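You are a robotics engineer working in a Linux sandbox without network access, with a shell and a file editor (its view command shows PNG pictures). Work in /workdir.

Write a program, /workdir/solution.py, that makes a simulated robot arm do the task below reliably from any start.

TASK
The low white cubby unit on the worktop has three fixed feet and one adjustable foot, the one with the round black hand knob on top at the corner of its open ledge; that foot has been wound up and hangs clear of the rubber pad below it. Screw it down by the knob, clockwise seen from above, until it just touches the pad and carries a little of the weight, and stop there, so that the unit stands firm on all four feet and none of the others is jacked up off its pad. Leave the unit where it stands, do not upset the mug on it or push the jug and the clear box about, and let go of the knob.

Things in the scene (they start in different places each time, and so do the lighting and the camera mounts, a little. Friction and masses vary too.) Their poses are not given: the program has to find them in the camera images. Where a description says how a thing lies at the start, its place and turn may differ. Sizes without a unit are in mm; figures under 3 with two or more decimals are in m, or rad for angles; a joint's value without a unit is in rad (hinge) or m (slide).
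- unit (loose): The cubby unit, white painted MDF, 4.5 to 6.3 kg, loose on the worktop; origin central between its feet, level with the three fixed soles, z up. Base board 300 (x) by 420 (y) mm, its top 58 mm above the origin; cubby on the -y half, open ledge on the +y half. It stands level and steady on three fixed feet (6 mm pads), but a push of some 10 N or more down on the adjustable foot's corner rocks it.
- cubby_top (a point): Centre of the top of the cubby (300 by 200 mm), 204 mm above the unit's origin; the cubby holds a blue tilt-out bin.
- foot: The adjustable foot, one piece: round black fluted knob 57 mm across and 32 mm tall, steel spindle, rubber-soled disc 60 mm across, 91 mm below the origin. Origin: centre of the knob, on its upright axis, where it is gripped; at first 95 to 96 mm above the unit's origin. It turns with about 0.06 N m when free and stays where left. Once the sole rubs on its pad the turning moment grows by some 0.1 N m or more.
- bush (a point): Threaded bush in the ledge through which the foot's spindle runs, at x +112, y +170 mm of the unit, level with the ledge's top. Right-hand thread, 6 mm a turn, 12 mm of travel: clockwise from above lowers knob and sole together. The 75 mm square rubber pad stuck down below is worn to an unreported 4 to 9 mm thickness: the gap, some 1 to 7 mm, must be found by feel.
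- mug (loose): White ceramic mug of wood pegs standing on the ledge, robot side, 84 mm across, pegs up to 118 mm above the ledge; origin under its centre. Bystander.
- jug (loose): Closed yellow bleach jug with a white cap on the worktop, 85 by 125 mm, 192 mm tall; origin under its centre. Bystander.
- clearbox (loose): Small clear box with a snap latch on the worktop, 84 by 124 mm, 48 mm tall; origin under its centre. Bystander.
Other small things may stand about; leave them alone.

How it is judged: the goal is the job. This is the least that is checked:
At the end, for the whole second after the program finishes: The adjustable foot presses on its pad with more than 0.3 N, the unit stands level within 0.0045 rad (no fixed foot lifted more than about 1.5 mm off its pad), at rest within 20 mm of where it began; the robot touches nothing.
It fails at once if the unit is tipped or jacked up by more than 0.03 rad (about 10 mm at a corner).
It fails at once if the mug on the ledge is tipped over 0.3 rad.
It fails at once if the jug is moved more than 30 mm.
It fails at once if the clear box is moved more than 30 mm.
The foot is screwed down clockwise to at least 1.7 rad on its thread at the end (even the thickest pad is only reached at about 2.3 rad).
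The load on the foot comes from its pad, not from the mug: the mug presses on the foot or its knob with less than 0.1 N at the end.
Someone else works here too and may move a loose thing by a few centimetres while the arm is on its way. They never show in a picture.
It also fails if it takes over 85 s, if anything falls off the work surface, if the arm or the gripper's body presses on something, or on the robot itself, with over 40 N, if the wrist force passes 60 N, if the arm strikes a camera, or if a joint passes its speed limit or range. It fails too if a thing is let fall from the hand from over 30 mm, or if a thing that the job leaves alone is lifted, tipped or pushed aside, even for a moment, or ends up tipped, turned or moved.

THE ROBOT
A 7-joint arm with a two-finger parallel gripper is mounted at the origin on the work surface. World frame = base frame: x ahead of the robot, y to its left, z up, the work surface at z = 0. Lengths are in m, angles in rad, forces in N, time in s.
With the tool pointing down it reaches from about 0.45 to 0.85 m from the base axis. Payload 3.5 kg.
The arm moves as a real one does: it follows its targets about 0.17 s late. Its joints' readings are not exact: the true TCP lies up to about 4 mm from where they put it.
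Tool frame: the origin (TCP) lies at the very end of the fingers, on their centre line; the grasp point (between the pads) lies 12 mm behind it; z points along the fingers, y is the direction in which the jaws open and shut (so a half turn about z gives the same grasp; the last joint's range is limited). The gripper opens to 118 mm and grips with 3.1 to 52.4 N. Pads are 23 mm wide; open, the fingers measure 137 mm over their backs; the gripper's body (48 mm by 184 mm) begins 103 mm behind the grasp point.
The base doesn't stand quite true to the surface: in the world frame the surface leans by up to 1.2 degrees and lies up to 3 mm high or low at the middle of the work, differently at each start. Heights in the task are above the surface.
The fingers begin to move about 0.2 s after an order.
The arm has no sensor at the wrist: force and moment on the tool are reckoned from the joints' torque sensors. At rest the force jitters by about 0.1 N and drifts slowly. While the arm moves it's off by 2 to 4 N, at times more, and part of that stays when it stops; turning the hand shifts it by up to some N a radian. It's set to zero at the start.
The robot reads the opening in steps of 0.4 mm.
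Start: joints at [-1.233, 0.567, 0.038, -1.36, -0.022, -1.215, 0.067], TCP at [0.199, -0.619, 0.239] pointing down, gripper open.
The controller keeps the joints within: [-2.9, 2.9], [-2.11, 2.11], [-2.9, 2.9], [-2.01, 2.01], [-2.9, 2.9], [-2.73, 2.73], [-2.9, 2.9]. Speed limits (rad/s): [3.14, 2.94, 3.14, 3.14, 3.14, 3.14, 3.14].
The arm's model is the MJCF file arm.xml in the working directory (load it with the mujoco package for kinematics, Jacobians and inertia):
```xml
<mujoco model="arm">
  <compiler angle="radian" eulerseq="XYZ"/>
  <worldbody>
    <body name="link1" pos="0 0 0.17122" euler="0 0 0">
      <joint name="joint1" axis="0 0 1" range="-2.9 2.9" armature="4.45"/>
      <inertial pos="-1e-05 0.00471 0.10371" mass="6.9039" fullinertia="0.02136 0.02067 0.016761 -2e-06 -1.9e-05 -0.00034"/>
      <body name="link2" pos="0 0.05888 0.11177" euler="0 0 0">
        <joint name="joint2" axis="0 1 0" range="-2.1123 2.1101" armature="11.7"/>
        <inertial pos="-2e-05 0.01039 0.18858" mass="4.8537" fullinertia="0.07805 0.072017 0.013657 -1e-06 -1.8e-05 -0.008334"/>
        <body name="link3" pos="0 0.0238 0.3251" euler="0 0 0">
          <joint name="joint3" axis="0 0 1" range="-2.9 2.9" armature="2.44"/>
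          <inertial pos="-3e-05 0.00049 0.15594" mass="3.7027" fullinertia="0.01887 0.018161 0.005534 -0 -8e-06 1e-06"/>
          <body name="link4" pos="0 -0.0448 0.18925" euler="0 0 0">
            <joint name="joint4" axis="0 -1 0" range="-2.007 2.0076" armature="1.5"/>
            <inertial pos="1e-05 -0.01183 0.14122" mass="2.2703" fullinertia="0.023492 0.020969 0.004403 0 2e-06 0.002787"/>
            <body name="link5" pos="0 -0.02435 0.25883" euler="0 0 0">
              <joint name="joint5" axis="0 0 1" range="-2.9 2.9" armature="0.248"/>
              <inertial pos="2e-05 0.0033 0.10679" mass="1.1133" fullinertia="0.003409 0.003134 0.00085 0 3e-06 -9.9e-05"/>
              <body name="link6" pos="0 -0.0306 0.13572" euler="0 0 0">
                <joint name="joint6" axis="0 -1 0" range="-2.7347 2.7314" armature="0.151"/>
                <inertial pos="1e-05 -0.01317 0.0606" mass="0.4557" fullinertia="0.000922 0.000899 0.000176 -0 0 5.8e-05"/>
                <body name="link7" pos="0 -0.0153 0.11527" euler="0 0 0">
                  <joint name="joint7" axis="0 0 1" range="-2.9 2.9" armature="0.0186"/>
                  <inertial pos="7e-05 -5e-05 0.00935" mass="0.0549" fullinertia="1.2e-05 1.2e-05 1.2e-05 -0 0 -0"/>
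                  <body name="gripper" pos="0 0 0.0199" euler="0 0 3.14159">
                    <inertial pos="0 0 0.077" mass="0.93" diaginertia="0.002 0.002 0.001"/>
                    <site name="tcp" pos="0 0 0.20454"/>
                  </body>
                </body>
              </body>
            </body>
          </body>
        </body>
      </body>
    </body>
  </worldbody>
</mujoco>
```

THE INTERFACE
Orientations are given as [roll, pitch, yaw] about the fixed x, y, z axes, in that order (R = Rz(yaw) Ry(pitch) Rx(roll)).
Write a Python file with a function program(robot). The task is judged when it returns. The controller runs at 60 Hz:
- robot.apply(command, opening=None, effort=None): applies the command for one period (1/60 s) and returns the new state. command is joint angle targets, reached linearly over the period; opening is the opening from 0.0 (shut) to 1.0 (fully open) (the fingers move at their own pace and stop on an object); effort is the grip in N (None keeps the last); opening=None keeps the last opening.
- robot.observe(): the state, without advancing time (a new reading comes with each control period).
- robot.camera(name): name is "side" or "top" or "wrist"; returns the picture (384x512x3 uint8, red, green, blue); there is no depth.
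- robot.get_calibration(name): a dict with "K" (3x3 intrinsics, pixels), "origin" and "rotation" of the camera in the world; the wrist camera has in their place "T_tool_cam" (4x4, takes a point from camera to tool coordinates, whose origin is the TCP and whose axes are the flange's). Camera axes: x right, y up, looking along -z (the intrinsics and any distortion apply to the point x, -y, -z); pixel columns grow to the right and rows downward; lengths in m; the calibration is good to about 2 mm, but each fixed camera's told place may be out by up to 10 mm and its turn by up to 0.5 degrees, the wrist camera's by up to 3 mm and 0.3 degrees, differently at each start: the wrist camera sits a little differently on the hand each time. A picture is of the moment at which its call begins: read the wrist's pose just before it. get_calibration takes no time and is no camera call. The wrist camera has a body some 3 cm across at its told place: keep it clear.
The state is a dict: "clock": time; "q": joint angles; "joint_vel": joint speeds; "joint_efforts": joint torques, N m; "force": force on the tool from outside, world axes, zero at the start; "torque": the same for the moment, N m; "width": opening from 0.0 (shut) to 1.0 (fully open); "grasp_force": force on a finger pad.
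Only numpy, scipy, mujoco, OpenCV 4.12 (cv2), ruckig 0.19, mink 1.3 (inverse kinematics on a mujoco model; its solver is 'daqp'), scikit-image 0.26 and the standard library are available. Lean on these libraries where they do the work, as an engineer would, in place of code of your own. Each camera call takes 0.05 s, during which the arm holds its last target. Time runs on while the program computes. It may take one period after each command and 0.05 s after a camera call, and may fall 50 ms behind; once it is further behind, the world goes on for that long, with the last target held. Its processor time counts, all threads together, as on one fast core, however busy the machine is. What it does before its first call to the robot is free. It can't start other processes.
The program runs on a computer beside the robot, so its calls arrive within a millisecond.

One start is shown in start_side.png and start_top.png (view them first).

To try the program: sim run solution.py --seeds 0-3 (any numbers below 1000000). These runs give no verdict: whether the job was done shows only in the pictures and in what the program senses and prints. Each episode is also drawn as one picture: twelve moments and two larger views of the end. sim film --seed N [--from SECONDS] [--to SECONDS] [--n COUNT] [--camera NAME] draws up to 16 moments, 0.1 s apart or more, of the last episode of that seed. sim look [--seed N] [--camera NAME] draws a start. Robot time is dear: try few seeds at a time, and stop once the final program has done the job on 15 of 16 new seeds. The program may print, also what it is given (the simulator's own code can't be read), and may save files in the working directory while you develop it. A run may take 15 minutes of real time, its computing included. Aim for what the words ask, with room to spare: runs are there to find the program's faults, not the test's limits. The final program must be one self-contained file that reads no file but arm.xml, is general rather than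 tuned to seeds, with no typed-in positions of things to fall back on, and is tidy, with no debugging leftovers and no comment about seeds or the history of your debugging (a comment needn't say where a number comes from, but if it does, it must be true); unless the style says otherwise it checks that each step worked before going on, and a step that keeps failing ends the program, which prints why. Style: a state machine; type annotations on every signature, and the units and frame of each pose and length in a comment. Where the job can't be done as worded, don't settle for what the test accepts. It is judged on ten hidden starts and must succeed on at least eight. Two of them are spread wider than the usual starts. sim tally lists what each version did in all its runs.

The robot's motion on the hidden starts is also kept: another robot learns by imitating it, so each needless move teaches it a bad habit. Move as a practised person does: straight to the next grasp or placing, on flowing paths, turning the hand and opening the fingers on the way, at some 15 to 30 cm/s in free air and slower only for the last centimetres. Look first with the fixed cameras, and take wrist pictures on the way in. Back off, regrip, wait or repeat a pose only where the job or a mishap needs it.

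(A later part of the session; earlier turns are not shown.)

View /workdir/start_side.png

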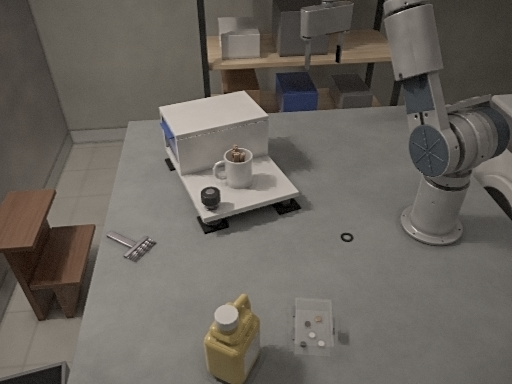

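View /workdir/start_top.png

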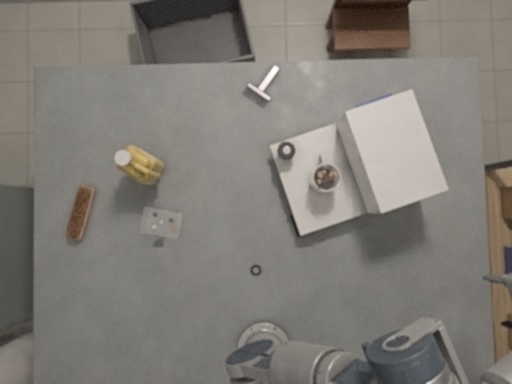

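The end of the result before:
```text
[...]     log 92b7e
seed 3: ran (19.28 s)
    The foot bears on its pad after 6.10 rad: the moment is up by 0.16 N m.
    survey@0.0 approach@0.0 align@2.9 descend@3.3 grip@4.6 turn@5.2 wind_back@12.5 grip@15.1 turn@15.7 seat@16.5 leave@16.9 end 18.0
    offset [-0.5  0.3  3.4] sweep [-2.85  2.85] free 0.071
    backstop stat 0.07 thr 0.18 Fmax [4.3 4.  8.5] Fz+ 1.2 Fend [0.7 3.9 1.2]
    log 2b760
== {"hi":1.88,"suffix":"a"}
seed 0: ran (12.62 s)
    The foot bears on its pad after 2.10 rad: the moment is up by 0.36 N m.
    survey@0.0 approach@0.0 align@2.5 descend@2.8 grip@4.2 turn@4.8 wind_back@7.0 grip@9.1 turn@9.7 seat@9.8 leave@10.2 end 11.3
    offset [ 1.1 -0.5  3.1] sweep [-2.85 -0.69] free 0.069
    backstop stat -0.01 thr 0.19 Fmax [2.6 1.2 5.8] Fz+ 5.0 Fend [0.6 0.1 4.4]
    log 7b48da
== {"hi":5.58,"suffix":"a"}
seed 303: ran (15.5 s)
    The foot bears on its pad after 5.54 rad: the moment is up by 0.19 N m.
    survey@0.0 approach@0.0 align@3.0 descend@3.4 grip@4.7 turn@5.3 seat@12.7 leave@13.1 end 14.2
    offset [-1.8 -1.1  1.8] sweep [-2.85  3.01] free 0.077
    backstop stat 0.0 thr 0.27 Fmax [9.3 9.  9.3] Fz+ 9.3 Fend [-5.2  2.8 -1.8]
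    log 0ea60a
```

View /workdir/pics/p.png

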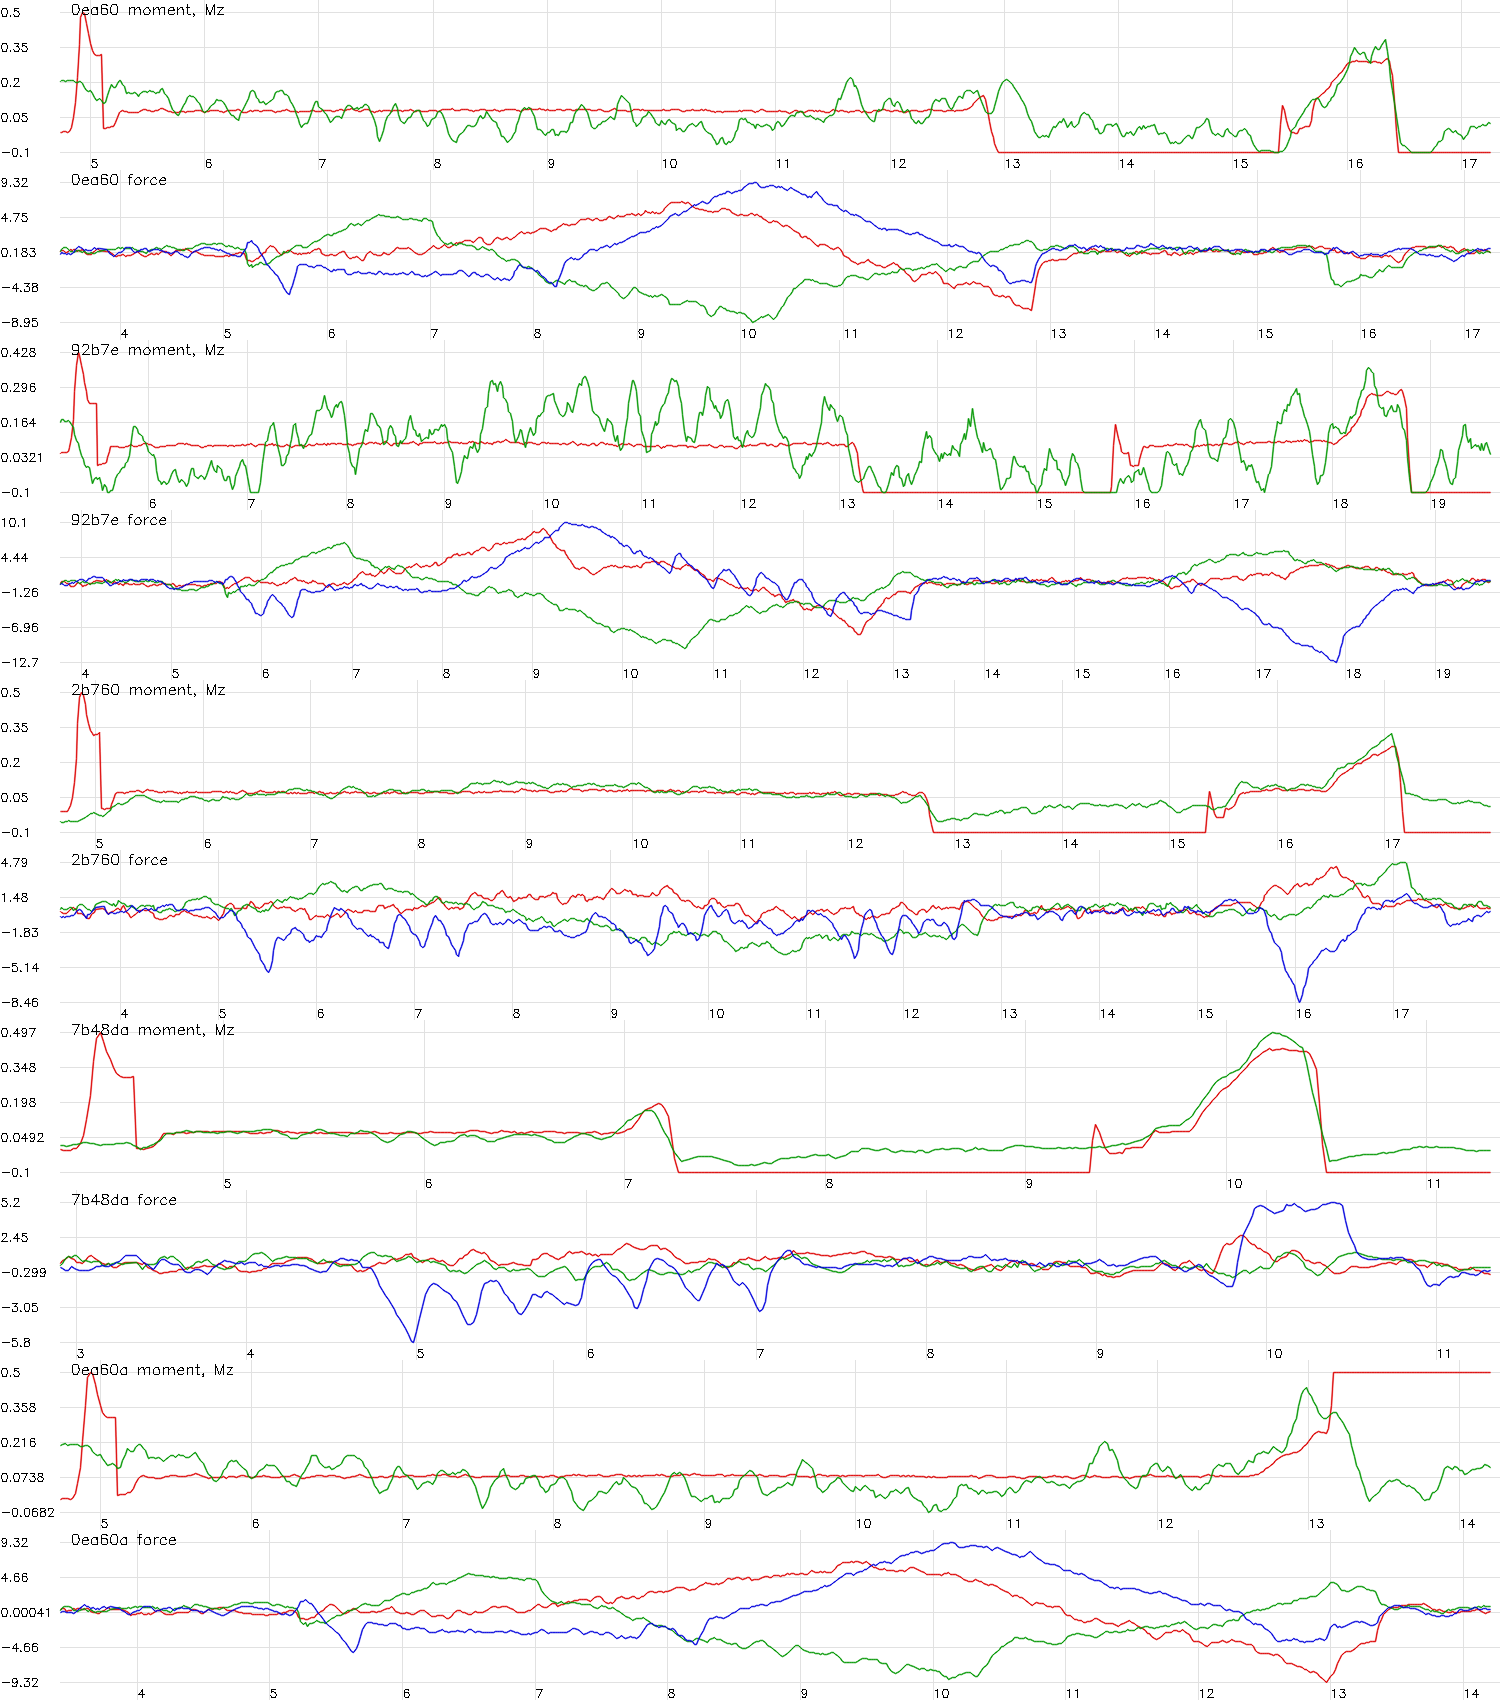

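```bash
cd /workdir && wc -l solution.py && awk 'length>100' solution.py && cat solution.py
```

```bash
cd /workdir && sim tally | tail -8
```

```text
790 solution.py
"""Screw the cubby unit's adjustable foot down until it just bears on its pad.

The fixed cameras find the knob; the wrist camera, calibrated on the finger pads, centres the
hand on it on the way in and checks that the mug is clear of the fingers' sweep. The last joint
then turns the knob while the hand follows the thread down. The pad is felt as wind-up of that
joint's servo, which is far less noisy than the moment reckoned from the torque sensors.

Units: m, rad, s, N, N m. Frames: "world" is the robot's base frame; "tool" has its origin at
the TCP, z along the fingers and y along the jaws' travel. "Roll" is the last joint's angle: with
the tool pointing down, rising roll turns the hand clockwise seen from above.
"""
from __future__ import annotations

from collections import deque
from dataclasses import dataclass
from enum import Enum, auto
from typing import Any, Callable, Protocol

import cv2
import mink
import mujoco
import numpy as np
from numpy.typing import ArrayLike, NDArray
from ruckig import InputParameter, OutputParameter, Result, Ruckig, Synchronization
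from scipy.ndimage import gaussian_filter1d, map_coordinates
from scipy.optimize import least_squares, minimize
from scipy.spatial.transform import Rotation

Array = NDArray[np.floating]

PERIOD = 1 / 60  # s

# The scene.
KNOB_TOP = 0.1175  # m, world z of the knob's top at the start, on a true surface
KNOB_RADIUS = 0.028  # m
CAP_RADIUS = 0.0118  # m, the steel cap in the knob's top, as it measures in pictures
LEAD = 0.006 / (2 * np.pi)  # m of descent per rad of turn
LIKELY_TURN = 7.8  # rad, closes the widest gap expected, with some to spare
MAX_TURN = 10.5  # rad, still short of the thread's end
MUG_RIM_HEIGHT = 0.0415  # m above the knob's top
MUG_RADIUS = 0.042  # m
HANDLE_REACH = 0.074  # m, from the mug's axis to the centre line of the handle's tip
HANDLE_RADIUS = 0.005  # m, of the handle's cross-section

# The hand.
FULL_OPENING = 0.118  # m
OPENING = 0.068  # m, round the knob
FINGER_THICKNESS = 0.0095  # m, along tool y
FINGER_HALF_WIDTH = 0.0115  # m, along tool x
GRIP_DEPTH = 0.018  # m, TCP below the knob's top
GRIP_FORCE = 12.0  # N
FINGER_DELAY = 0.2  # s from an order until the fingers move
RUN_UP = 0.4  # s for the last joint to settle into a steady turn
ROLL_LIMIT = 2.85  # rad, either way
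MIN_SWEEP = 1.0  # rad, the least range of roll worth a stroke
MUG_MARGIN = 0.004  # m, kept between the open fingers and the mug

# Motion.
CRUISE_HEIGHT = 0.26  # m, world z of the TCP, clears the cubby
HOVER_HEIGHT = 0.195  # m, world z of the TCP, clears the pegs
INNER_REACH = 0.46  # m from the base axis; nearer, the elbow comes close to its limit
SINK_DISTANCE = 0.14  # m, level, from the knob: the hand is past the cubby and may come down
CRUISE_SPEED = 0.28  # m/s
VERTICAL_SPEED = 0.15  # m/s
LANDING_SPEED = 0.07  # m/s
SWING_SPEED = 1.5  # rad/s, roll with the hand empty
TURN_SPEED = 0.7  # rad/s, roll with the knob in the hand; the joint runs on 0.11 rad at a stop

# Feel.
TOUCH_MOMENT = 0.03  # N m above free turning: the sole may have met the pad
RUB_MOMENT = 0.05  # N m above free turning: if it lasts, the sole is rubbing
BEARING_MOMENT = 0.13  # N m above free turning: the foot already carries weight
CHECK_TURN = 0.1  # rad, enough to tell that a rise lasts
SEAT_TURN = 0.28  # rad after the touch: loads the foot, stops short of lifting another
SAG_TURN = 0.03  # rad more for each N with which the hand was pressing the corner down
BUMP_FORCE = 7.0  # N, a finger has landed on something
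JAM_FORCE = 25.0  # N, the hand is fighting the unit
GIVE_DEADBAND = 2.0  # N
GIVE_RATE = np.array([0.0004, 0.0004, 0.0002])  # m/s per N beyond the deadband, world axes

MAX_TRIES = 3
TIME_LIMIT = 75.0  # s


class Robot(Protocol):
    def apply(self, command: Array, opening: float | None = None,
              effort: float | None = None) -> dict[str, Any]: ...

    def observe(self) -> dict[str, Any]: ...

    def camera(self, name: str) -> NDArray[np.uint8]: ...

    def get_calibration(self, name: str) -> dict[str, Any]: ...


class StepFailed(Exception):
    """A step cannot be completed; the message says why."""


# ---------------------------------------------------------------------------------- vision

class View:
    """A picture and its camera. Points are in m, in the frame in which the pose is given."""

    def __init__(self, picture: NDArray[np.uint8], intrinsics: Array, pose: Array) -> None:
        # pose: 4x4, camera to world (or to tool)
        self.picture = picture
        self.origin = pose[:3, 3]
        self.projection = intrinsics @ np.diag([1.0, -1.0, -1.0]) @ pose[:3, :3].T
        grey = cv2.cvtColor(picture, cv2.COLOR_RGB2GRAY).astype(np.float32)
        self.grey = cv2.GaussianBlur(grey, (0, 0), 0.7)
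        self.log_grey = cv2.GaussianBlur(np.log(grey + 12), (0, 0), 0.8)

    def project(self, points: Array) -> Array:
        """Pixel column and row of each point."""
        homogeneous = (points - self.origin) @ self.projection.T
        return homogeneous[..., :2] / homogeneous[..., 2:]

    def rectify(self, image: NDArray[Any], centre: Array, half: float, step: float) -> NDArray[Any]:
        """Resample the level square centre +- half (m), step (m) a cell; columns along x."""
        cells = round(half / step)
        corner = centre - [cells * step, cells * step, 0] - self.origin
        homography = self.projection @ np.column_stack([[step, 0, 0], [0, step, 0], corner])
        return cv2.warpPerspective(image, homography, (2 * cells + 1,) * 2,
                                   flags=cv2.INTER_LINEAR | cv2.WARP_INVERSE_MAP)


def sample(image: Array, pixels: Array) -> Array:
    """The image's values at (column, row) positions."""
    return map_coordinates(image, [pixels[..., 1], pixels[..., 0]], order=1, mode="nearest")


def spokes(angles: Array) -> Array:
    """Level unit vectors at the given angles (rad) from the x axis."""
    return np.stack([np.cos(angles), np.sin(angles), np.zeros_like(angles)], axis=-1)


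def fixed_view(robot: Robot, name: str) -> View:
    """A picture from a fixed camera, world frame."""
    calibration = robot.get_calibration(name)
    pose = np.eye(4)
    pose[:3, :3] = Rotation.from_euler("xyz", calibration["rotation"]).as_matrix()
    pose[:3, 3] = calibration["origin"]
    return View(robot.camera(name), calibration["K"], pose)


def ring_scores(view: View, centre: Array, half: float, step: float,
                radii: tuple[float, ...]) -> list[Array]:
    """For each radius (m), a rectified map: +1 where a circle brightens outward, -1 inward."""
    plane = view.rectify(view.log_grey, centre, half, step)
    slope_x = cv2.Sobel(plane, -1, 1, 0, scale=1 / 8)
    slope_y = cv2.Sobel(plane, -1, 0, 1, scale=1 / 8)
    strength = np.hypot(slope_x, slope_y) + 0.03
    scores = []
    for radius in radii:
        reach = int(radius / step) + 3
        y, x = np.mgrid[-reach:reach + 1, -reach:reach + 1]
        distance = np.hypot(x, y) + 1e-6
        ring = np.exp(-0.5 * ((distance - radius / step) / 0.8) ** 2)
        ring /= ring.sum() * distance
        scores.append(cv2.filter2D(slope_x / strength, -1, (ring * x).astype(np.float32))
                      + cv2.filter2D(slope_y / strength, -1, (ring * y).astype(np.float32)))
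    return scores


def take_peak(scores: Array, centre: Array, step: float) -> tuple[Array, float]:
    """The best point (m, world) of a rectified map and its score; erases it from the map."""
    _, best, _, cell = cv2.minMaxLoc(scores)
    cv2.circle(scores, cell, round(KNOB_RADIUS / step), 0, -1)
    return centre + np.append((np.array(cell) - len(scores) // 2) * step, 0), best


def knob_scores(view: View, centre: Array, half: float, step: float) -> Array:
    """Rectified map of the likeness to a dark disc with a bright cap, 0 to 1."""
    rim, cap = ring_scores(view, centre, half, step, (KNOB_RADIUS, CAP_RADIUS))
    return np.sqrt(rim.clip(0) * (-cap).clip(0))


def survey_knob(top: View, side: View) -> Array | None:
    """Centre of the knob's top (m, world) from the fixed cameras, good to a centimetre or two."""
    centre = np.append(top.origin[:2], KNOB_TOP)
    scores = knob_scores(top, centre, 0.55, 0.0025)
    candidates = []
    for _ in range(4):
        point, score = take_peak(scores, centre, 0.0025)
        side_point, side_score = take_peak(knob_scores(side, point, 0.07, 0.002), point, 0.002)
        if score > 0.55:
            place = (point + side_point) / 2 if side_score > 0.45 else point
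            candidates.append((score + 0.5 * side_score, place))
    return max(candidates, key=lambda candidate: candidate[0])[1] if candidates else None


def locate_knob(view: View, guess: Array) -> Array | None:
    """Centre of the knob's top (m, world) from a wrist picture, within 9 cm of the guess."""
    guess = np.append(guess[:2], KNOB_TOP)
    point, score = take_peak(knob_scores(view, guess, 0.12, 0.001), guess, 0.001)
    if score < 0.45:
        return None
    rays = spokes(np.linspace(0, 2 * np.pi, 72, endpoint=False))
    radii = CAP_RADIUS + np.arange(-0.003, 0.003, 0.0001)
    circle = np.column_stack([rays[:, :2], np.ones(len(rays))])
    for _ in range(2):
        profiles = sample(view.grey, view.project(point + rays[:, None] * radii[:, None]))
        edge = 1e3 * radii[gaussian_filter1d(profiles, 5, order=1, mode="nearest").argmin(axis=1)]
        fit = 1e-3 * least_squares(lambda c: circle @ c - edge, [0, 0, 1e3 * CAP_RADIUS],
                                   loss="cauchy", f_scale=0.2).x
        point = point + [fit[0], fit[1], 0]
    # The cap's apparent size tells how far along the line of sight it is. That is weighed
    # against the nominal height, the more the nearer the camera.
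    sight = point - view.origin
    trust = 1 / (1 + (sight[2] / 0.26) ** 4)
    return point + sight * trust * np.clip(CAP_RADIUS / fit[2] - 1, -0.05, 0.05)


def pad_outline() -> tuple[Array, Array]:
    """Points on the outlines of the fully open pads, and their edges' directions (m, tool)."""
    near, far, tip, root = 0.0101, -0.0093, -0.001, -0.061  # as they measure in wrist pictures
    face = FULL_OPENING / 2
    back = face + 0.0023
    corners = np.array([[near, back, tip], [near, face, tip], [far, face, tip],
                        [far, face, root], [far, back, root], [near, back, root]])
    points, directions = [], []
    for pad in (corners * [1, -1, 1], corners):
        for start, end, count in zip(pad, np.roll(pad, -1, axis=0), (6, 12, 16, 6, 6, 16)):
            points.append(start + np.linspace(0.2, 0.8, count)[:, None] * (end - start))
            directions.append(np.tile(end - start, (count, 1)))
    return np.vstack(points), np.vstack(directions)


def camera_offset(view: View) -> Array | None:
    """The wrist camera's true place less its told place (m, tool), from a tool-frame view."""
    points, directions = pad_outline()
    pixels = view.project(points)
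    along = view.project(points + 0.01 * directions) - pixels
    normals = along[:, ::-1] * [1, -1] / np.linalg.norm(along, axis=1, keepdims=True)
    pads = pixels.reshape(2, -1, 2)
    outward = (pads - pads.mean(axis=1, keepdims=True)).reshape(-1, 2)
    normals *= np.sign((outward * normals).sum(axis=1, keepdims=True))

    def misfit(offset_mm: Array) -> Array:
        edge = view.project(points - 1e-3 * offset_mm[..., None, :])
        step = sample(view.log_grey, edge + normals) - sample(view.log_grey, edge - normals)
        return -np.tanh(step / 0.5).mean(axis=-1)

    grid = np.mgrid[-5:6, -5:6, -2:7:2].reshape(3, -1).T.astype(float)
    start = grid[misfit(grid).argmin()]
    simplex = start + 0.5 * np.vstack([np.zeros(3), np.eye(3)])
    fit = minimize(misfit, start, method="Nelder-Mead",
                   options={"xatol": 0.02, "initial_simplex": simplex})
    return 1e-3 * fit.x if fit.fun < -0.35 else None


HANDLE_ANGLES = np.radians(np.arange(0.0, 360.0, 3.0))  # rad, about world z


@dataclass
class Mug:
    rim: Array  # m, world, centre of the rim
    handle_votes: Array  # evidence for each of HANDLE_ANGLES

    def discs(self) -> list[tuple[Array, float]]:
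        """Centres (m, world) and radii (m) of upright cylinders that cover mug and handle."""
        handle = spokes(HANDLE_ANGLES[self.handle_votes.argmax()])
        return [(self.rim, MUG_RADIUS)] + [(self.rim + reach * handle, HANDLE_RADIUS)
                                           for reach in np.linspace(MUG_RADIUS, HANDLE_REACH, 6)]


def handle_votes(view: View, rim: Array, knob: Array) -> Array:
    """Evidence for each of HANDLE_ANGLES: sharp edges on both sides of the handle's upper arc.

    rim, knob: m, world, centres of the mug's rim and of the knob's top.
    """
    arc = np.linspace(0, 1.35, 16)[:, None]  # rad, up from the handle's tip
    reach = MUG_RADIUS + (HANDLE_REACH - MUG_RADIUS) * np.cos(arc)  # m
    drop = 0.044 - 0.031 * np.sin(arc)  # m below the rim
    line = rim + spokes(HANDLE_ANGLES)[:, None] * reach - drop * [0, 0, 1]
    sight = line - view.origin
    across = np.cross(np.gradient(line, axis=1), sight)
    across /= np.linalg.norm(across, axis=-1, keepdims=True)
    detail = view.log_grey - cv2.GaussianBlur(view.log_grey, (0, 0), 2.5)  # without soft shadows
    left_out, left_in, right_in, right_out = (
        sample(detail, view.project(line + across * offset))
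        for offset in np.add.outer([-HANDLE_RADIUS, HANDLE_RADIUS], [-0.001, 0.001]).ravel())
    edges = np.tanh(np.sqrt(np.abs((left_out - left_in) * (right_out - right_in))) / 0.04)
    pixels = view.project(line)
    usable = ((pixels > 6) & (pixels < np.array(detail.shape[::-1]) - 6)).all(axis=-1)
    for centre, radius in ((rim, MUG_RADIUS + 0.005), (knob, KNOB_RADIUS + 0.009)):
        crossing = view.origin + sight * (centre[2] - view.origin[2]) / sight[..., 2:]
        usable &= np.linalg.norm(crossing - centre, axis=-1) > radius
    return (edges * usable).mean(axis=1)


def locate_mug(view: View, knob: Array) -> Mug | None:
    """The mug, if a wrist picture shows it near the knob (m, world): a rim round wooden pegs."""
    centre, half, step = knob + [0, 0, MUG_RIM_HEIGHT], 0.18, 0.002
    inner, outer = ring_scores(view, centre, half, step, (MUG_RADIUS - 0.0045, MUG_RADIUS))
    red, green, blue = cv2.split(view.rectify(view.picture, centre, half, step).astype(np.float32))
    wood = ((red > 1.3 * blue + 5) & (red > 1.12 * green)).astype(np.float32)
    rim, score = take_peak((inner - 0.5 * outer) * (cv2.blur(wood, (31, 31)) > 0.05), centre, step)
    if score < 0.45:
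        return None
    return Mug(rim, handle_votes(view, rim, knob))


def free_sweep(knob: Array, mug: Mug | None, heading: float) -> tuple[float, float]:
    """The first long range of roll (rad) over which the open fingers stay clear of the mug.

    knob: m, world. heading: rad, world yaw of the tool's x axis at zero roll.
    """
    rolls = np.linspace(-ROLL_LIMIT, ROLL_LIMIT, 115)
< truncated lines 312-467 >
...                   self.opening / FULL_OPENING, GRIP_FORCE)
        for _ in range(round((self.reading["clock"] - before) / PERIOD) - 1):
            self.roll_load.feed(held)
        self.roll_load.feed(self.roll.position[0])
        self.moment = self.roll_load.measure(self.reading["q"][6])
        self.measured.update(self.reading["q"])
        self.pose = self.tool_pose(self.measured)
        sensed = np.append(self.reading["force"], self.reading["torque"][2])
        self.sensed_history.append((self.bias_terms(), sensed))
        unbiased = sensed - self.bias_terms() @ self.bias
        self.force += 0.25 * (unbiased[:3] - self.force)
        self.sensed_moment = unbiased[3]

    def run_until(self, condition: Callable[[], bool], timeout: float) -> bool:
        """Run until the condition holds; False if it does not within the timeout (s)."""
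        deadline = self.reading["clock"] + timeout
        while not condition():
            if self.reading["clock"] > deadline:
                return False
            self.step()
        return True

    def wait(self, duration: float) -> None:
        """Let the tracks run on for the duration (s)."""
        for _ in range(round(duration / PERIOD)):
            self.step()

    def give_way(self) -> None:
        """Yield for one period to the force on the tool, so as not to rock or drag the unit."""
        if np.linalg.norm(self.force) > JAM_FORCE:
            raise StepFailed("the knob pushes back too hard on the hand")
        excess = self.force - self.force.clip(-GIVE_DEADBAND, GIVE_DEADBAND)
        self.shift += GIVE_RATE * PERIOD * excess

    def wrist_view(self, intrinsics: Array, mount: Array) -> View:
        """A wrist picture, world frame. mount: 4x4, camera to tool, m."""
        self.measured.update(self.robot.observe()["q"])
        pose = self.tool_pose(self.measured) @ mount
        return View(self.robot.camera("wrist"), intrinsics, pose)


# --------------------------------------------------------------------------- state machine

class State(Enum):
    SURVEY = auto()
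    APPROACH = auto()
    ALIGN = auto()
    DESCEND = auto()
    BACK_OFF = auto()
    GRIP = auto()
    TURN = auto()
    SEAT = auto()
    WIND_BACK = auto()
    LEAVE = auto()
    DONE = auto()


class FootJob:
    """One method for each state; each does its step, checks it and returns the next state."""

    def __init__(self, robot: Robot, model: mujoco.MjModel) -> None:
        self.robot = robot
        self.arm = Arm(robot, model)
        calibration = robot.get_calibration("wrist")
        self.intrinsics = calibration["K"]
        self.mount = np.array(calibration["T_tool_cam"])  # 4x4, camera to tool, m
        self.knob = np.full(3, np.nan)  # m, world, centre of the knob's top
        self.mug: Mug | None = None
        self.sweep = (-ROLL_LIMIT, ROLL_LIMIT)  # rad, the range of roll clear of the mug
        self.turned = 0.0  # rad, clockwise
        self.empty_moment = 0.0  # N m, what the last joint would read now with an empty hand
        self.free_moments: list[float] = []  # N m, taken by the knob while short of the pad
        self.sensed_moments: list[float] = []  # N m, by the torque sensors, in all strokes
        self.failures: dict[str, int] = {}

    def run(self) -> None:
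        handlers = {
            State.SURVEY: self.survey, State.APPROACH: self.approach, State.ALIGN: self.align,
            State.DESCEND: self.descend, State.BACK_OFF: self.back_off, State.GRIP: self.grip,
            State.TURN: self.turn, State.SEAT: self.seat, State.WIND_BACK: self.wind_back,
            State.LEAVE: self.leave,
        }
        state = State.SURVEY
        while state is not State.DONE:
            try:
                if self.arm.reading["clock"] > TIME_LIMIT and state is not State.LEAVE:
                    raise StepFailed("time has run out")
                state = handlers[state]()
            except StepFailed as failure:
                print(f"Giving up in {state.name}: {failure}.")
                in_hand = self.arm.opening == 0.0
                state = State.LEAVE if in_hand else State.DONE

    def retry(self, reason: str, state: State) -> State:
        """Go on with the state, unless the same thing has gone wrong too often."""
        self.failures[reason] = self.failures.get(reason, 0) + 1
        if self.failures[reason] >= MAX_TRIES:
            raise StepFailed(reason)
        print(f"Trying again: {reason}.")
        return state

    def distance_to_go(self) -> float:
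        """m, level, from the commanded TCP to the knob's axis."""
        return float(np.linalg.norm(self.knob[:2] - self.arm.level.position))

    def moment_rise(self) -> float:
        """N m by which the knob now resists more than it did when free."""
        if not self.free_moments:
            return 0.0
        return self.arm.moment - self.empty_moment - float(np.median(self.free_moments))

    def plainly_loaded(self) -> bool:
        """Backstop: even the noisy torque sensors show far more moment than at the start."""
        if len(self.sensed_moments) < 100:
            return False
        rise = np.mean(self.sensed_moments[-40:]) - np.mean(self.sensed_moments[:60])
        return bool(rise > 0.15 + 1.5 * self.arm.sensed_noise)

    def look(self, at_mug: bool) -> bool:
        """Update the knob, and the mug if asked, from a wrist picture; False if no knob shows."""
        view = self.arm.wrist_view(self.intrinsics, self.mount)
        knob = locate_knob(view, self.knob)
        if knob is None:
            return False
        self.knob = knob
        mug = locate_mug(view, knob) if at_mug else None
        if mug is not None:
            if self.mug is not None and np.linalg.norm(mug.rim - self.mug.rim) < 0.01:
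                mug.handle_votes += self.mug.handle_votes
            self.mug = mug
        return True

    def screw(self) -> None:
        """Run one period with the knob in the hand, following it down its thread."""
        arm = self.arm
        before = arm.roll.position[0]
        arm.step()
        arm.give_way()
        self.turned += arm.roll.position[0] - before
        arm.height.place(arm.height.position - LEAD * (arm.roll.position[0] - before))
        if arm.width < 2 * KNOB_RADIUS - 0.004:
            raise StepFailed("the knob has slipped out of the fingers")
        if self.turned > MAX_TURN:
            raise StepFailed("the foot finds no pad within its travel")

    def let_go(self) -> None:
        """Open the fingers just clear of the knob, and centre the hand on it again."""
        arm = self.arm
        arm.opening = OPENING
        if not arm.run_until(lambda: arm.width > OPENING - 0.004, 2.0):
            raise StepFailed("the fingers do not open")
        arm.shift[:] = 0.0

    def survey(self) -> State:
        """Find the knob with the fixed cameras and calibrate the wrist camera on the pads."""
        knob = survey_knob(fixed_view(self.robot, "top"), fixed_view(self.robot, "side"))
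        if knob is None:
            return self.retry("the fixed cameras show no knob", State.SURVEY)
        self.knob = knob
        offset = camera_offset(View(self.robot.camera("wrist"), self.intrinsics, self.mount))
        if offset is None:
            print("The pads are not clear in the wrist picture; using the told camera place.")
        else:
            self.mount[:3, 3] += offset
        return State.APPROACH

    def approach(self) -> State:
        """Fly over the cubby, winding the hand back and narrowing the fingers on the way."""
        arm = self.arm
        arm.opening = OPENING
        arm.height.go(CRUISE_HEIGHT, VERTICAL_SPEED)
        arm.level.go(self.knob[:2], CRUISE_SPEED)
        arm.roll.go(self.sweep[0], SWING_SPEED)
        # The path is straight, but bows outward if it would pass too near the base.
        start, length = arm.level.position, self.distance_to_go()  # m, world
        along = (self.knob[:2] - start) / length
        nearest = start - along * np.clip(start @ along, -length, 0.0)
        bow = nearest * max(INNER_REACH / np.linalg.norm(nearest) - 1, 0.0)
        while self.distance_to_go() > SINK_DISTANCE:
            progress = (length - self.distance_to_go()) / (length - SINK_DISTANCE)
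            arm.shift[:2] = bow * np.sin(np.pi * progress) ** 2
            arm.step()
        arm.shift[:] = 0.0
        arm.height.go(HOVER_HEIGHT, VERTICAL_SPEED)
        arm.run_until(lambda: self.distance_to_go() < 0.08, 2.0)
        if self.look(at_mug=False):
            arm.level.go(self.knob[:2], CRUISE_SPEED)
        return State.ALIGN

    def align(self) -> State:
        """Come over the knob, at the roll from which the fingers will sweep."""
        arm = self.arm
        arm.run_until(lambda: self.distance_to_go() < 0.015, 3.0)
        if not self.look(at_mug=True):
            arm.wait(0.4)
            return self.retry("the wrist camera shows no knob", State.ALIGN)
        arm.level.go(self.knob[:2], CRUISE_SPEED)
        if not arm.run_until(lambda: self.distance_to_go() < 0.015
                             and abs(arm.roll.position[0] - self.sweep[0]) < 0.1, 5.0):
            raise StepFailed("the hand does not come over the knob")
        if not arm.bias.any():
            arm.learn_bias()
        return State.DESCEND

    def descend(self) -> State:
        """Lower the fingers round the knob, with a close look at knob and mug on the way."""
        arm = self.arm
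        arm.height.go(self.knob[2] - GRIP_DEPTH, VERTICAL_SPEED)
        arm.run_until(lambda: arm.tcp[2] < self.knob[2] + 0.06, 3.0)
        if not self.look(at_mug=True):
            return self.retry("the wrist camera has lost the knob", State.BACK_OFF)
        low, high = self.sweep = free_sweep(self.knob, self.mug, arm.heading)
        if self.distance_to_go() > 0.008:
            return self.retry("the knob has moved", State.BACK_OFF)
        if not low - 0.06 < arm.roll.position[0] < high - MIN_SWEEP + 0.06:
            return self.retry("the mug is in the fingers' way", State.BACK_OFF)
        goal = self.knob - [0, 0, GRIP_DEPTH]  # m, world
        arm.level.go(goal[:2], LANDING_SPEED)
        arm.height.go(goal[2], LANDING_SPEED)

        def bumped() -> bool:
            return arm.force[2] > BUMP_FORCE

        ended = arm.run_until(lambda: bumped() or np.linalg.norm(arm.tcp - goal) < 0.001, 3.0)
        if bumped() or not ended:
            arm.height.place(arm.tcp[2])
            return self.retry("something stops the fingers coming down", State.BACK_OFF)
        return State.GRIP

    def back_off(self) -> State:
        """Rise clear of the knob and the mug for a fresh look."""
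        arm = self.arm
        arm.height.place(arm.height.position)
        arm.roll.place(arm.roll.position)
        self.let_go()
        arm.height.go(HOVER_HEIGHT, VERTICAL_SPEED)
        arm.run_until(lambda: arm.height.done, 3.0)
        arm.level.go(self.knob[:2], CRUISE_SPEED)
        arm.roll.go(self.sweep[0], SWING_SPEED)
        arm.run_until(lambda: arm.level.done and arm.roll.done, 6.0)
        return State.ALIGN

    def grip(self) -> State:
        """Start turning and close on the knob on the move, noting the moment just before.

        The step in the moment is then the knob's own, so a foot that met its pad in the last
        instant of one stroke is felt at the start of the next.
        """
        arm = self.arm
        arm.roll.go(self.sweep[1], TURN_SPEED)
        arm.wait(RUN_UP - FINGER_DELAY)
        arm.opening = 0.0
        arm.wait(FINGER_DELAY)
        self.empty_moment = arm.moment
        closed = arm.run_until(lambda: arm.reading["grasp_force"] > 0.8 * GRIP_FORCE
                               and arm.width < 2 * KNOB_RADIUS + 0.003, 0.6)
        if not closed or arm.width < 2 * KNOB_RADIUS - 0.004:
            return self.retry("the fingers have not closed on the knob", State.BACK_OFF)
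        for _ in range(round(0.1 / PERIOD)):  # let the jolt of closing die away
            self.screw()
        return State.TURN

    def turn(self) -> State:
        """Turn steadily clockwise until the moment starts to rise or the stroke is used up."""
        arm = self.arm
        while arm.roll.position[0] < self.sweep[1] - SEAT_TURN:
            self.screw()
            rise = self.moment_rise()
            if rise > TOUCH_MOMENT:
                return State.SEAT
            if rise < -TOUCH_MOMENT:
                self.empty_moment += rise  # the servo has taken up a new offset
            self.free_moments.append(arm.moment - self.empty_moment)
            self.sensed_moments.append(arm.sensed_moment)
            if self.plainly_loaded():
                print(f"The first touch was not felt, but after {self.turned:.2f} rad the foot "
                      "is loaded: it may be a little too far down.")
                return State.LEAVE
        return State.WIND_BACK

    def seat(self) -> State:
        """Turn on a little so that the foot takes weight, and check that the sole does rub."""
        arm = self.arm
        rises = [self.moment_rise()]  # N m
        pressing = np.clip(arm.force[2] - GIVE_DEADBAND, 0.0, 6.0)  # N
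        further = (CHECK_TURN if rises[0] > BEARING_MOMENT else SEAT_TURN) + SAG_TURN * pressing
        end = min(arm.roll.position[0] + further, self.sweep[1] - 1e-3)  # rad
        while arm.roll.position[0] < end:
            self.screw()
            rises.append(self.moment_rise())
        rubbed = np.count_nonzero(np.array(rises) > RUB_MOMENT) * PERIOD * TURN_SPEED  # rad
        if rubbed < 0.7 * CHECK_TURN:
            self.empty_moment += rises[-1]
            return State.TURN
        print(f"The foot bears on its pad after {self.turned:.2f} rad: "
              f"the moment is up by {max(rises):.2f} N m.")
        return State.LEAVE

    def wind_back(self) -> State:
        """Let go and wind the hand back as far as the foot may still need."""
        arm = self.arm
        arm.roll.place(arm.roll.position)
        self.let_go()
        needed = max(LIKELY_TURN - self.turned, MIN_SWEEP) + SEAT_TURN  # rad
        goal = max(self.sweep[1] - needed, self.sweep[0])  # rad
        arm.roll.go(goal, SWING_SPEED)
        if not arm.run_until(lambda: abs(arm.reading["q"][6] - goal) < 0.03, 6.0):
            raise StepFailed("the hand does not wind back")
        return State.GRIP

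    def leave(self) -> State:
        """Let go and lift the fingers clear of the knob."""
        arm = self.arm
        arm.roll.place(arm.roll.position)
        self.let_go()
        clear = arm.tcp[2] + GRIP_DEPTH + 0.04  # m, world z
        arm.height.go(clear, VERTICAL_SPEED)
        if not arm.run_until(lambda: arm.height.done and arm.tcp[2] > clear - 0.003, 3.0):
            raise StepFailed("the hand does not come clear of the knob")
        return State.DONE


def program(robot: Robot) -> None:
    cv2.setNumThreads(1)
    FootJob(robot, mujoco.MjModel.from_xml_path("arm.xml")).run()
```

```text
version 8, dev.py: 4 runs, on seeds 0,5,69,85; peak wrist force 20 N, highest fall 0 mm, largest shift of a thing to be left alone 1 mm
version 9, e5.py: 2 runs, on seeds 5,69; peak wrist force 5 N, highest fall 0 mm, largest shift of a thing to be left alone 0 mm
version 10, e6.py: 2 runs, on seeds 5,85; peak wrist force 13 N, highest fall 0 mm, largest shift of a thing to be left alone 0 mm
version 11, dev.py: 6 runs, on seeds 0,2-3,5,69,85; peak wrist force 12 N, highest fall 0 mm, largest shift of a thing to be left alone 1 mm
version 12, dev.py: 22 runs, on seeds 0-3,5,85,200-207,303,310; peak wrist force 22 N, highest fall 0 mm, largest shift of a thing to be left alone 3 mm
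version 13, solution.py: 16 runs, on seeds 300-315; peak wrist force 19 N, highest fall 0 mm, largest shift of a thing to be left alone 0 mm
version 14, dev.py: 5 runs, on seeds 0,3,303,310; peak wrist force 14 N, highest fall 0 mm, largest shift of a thing to be left alone 0 mm
The program as it stands hasn't run.
```

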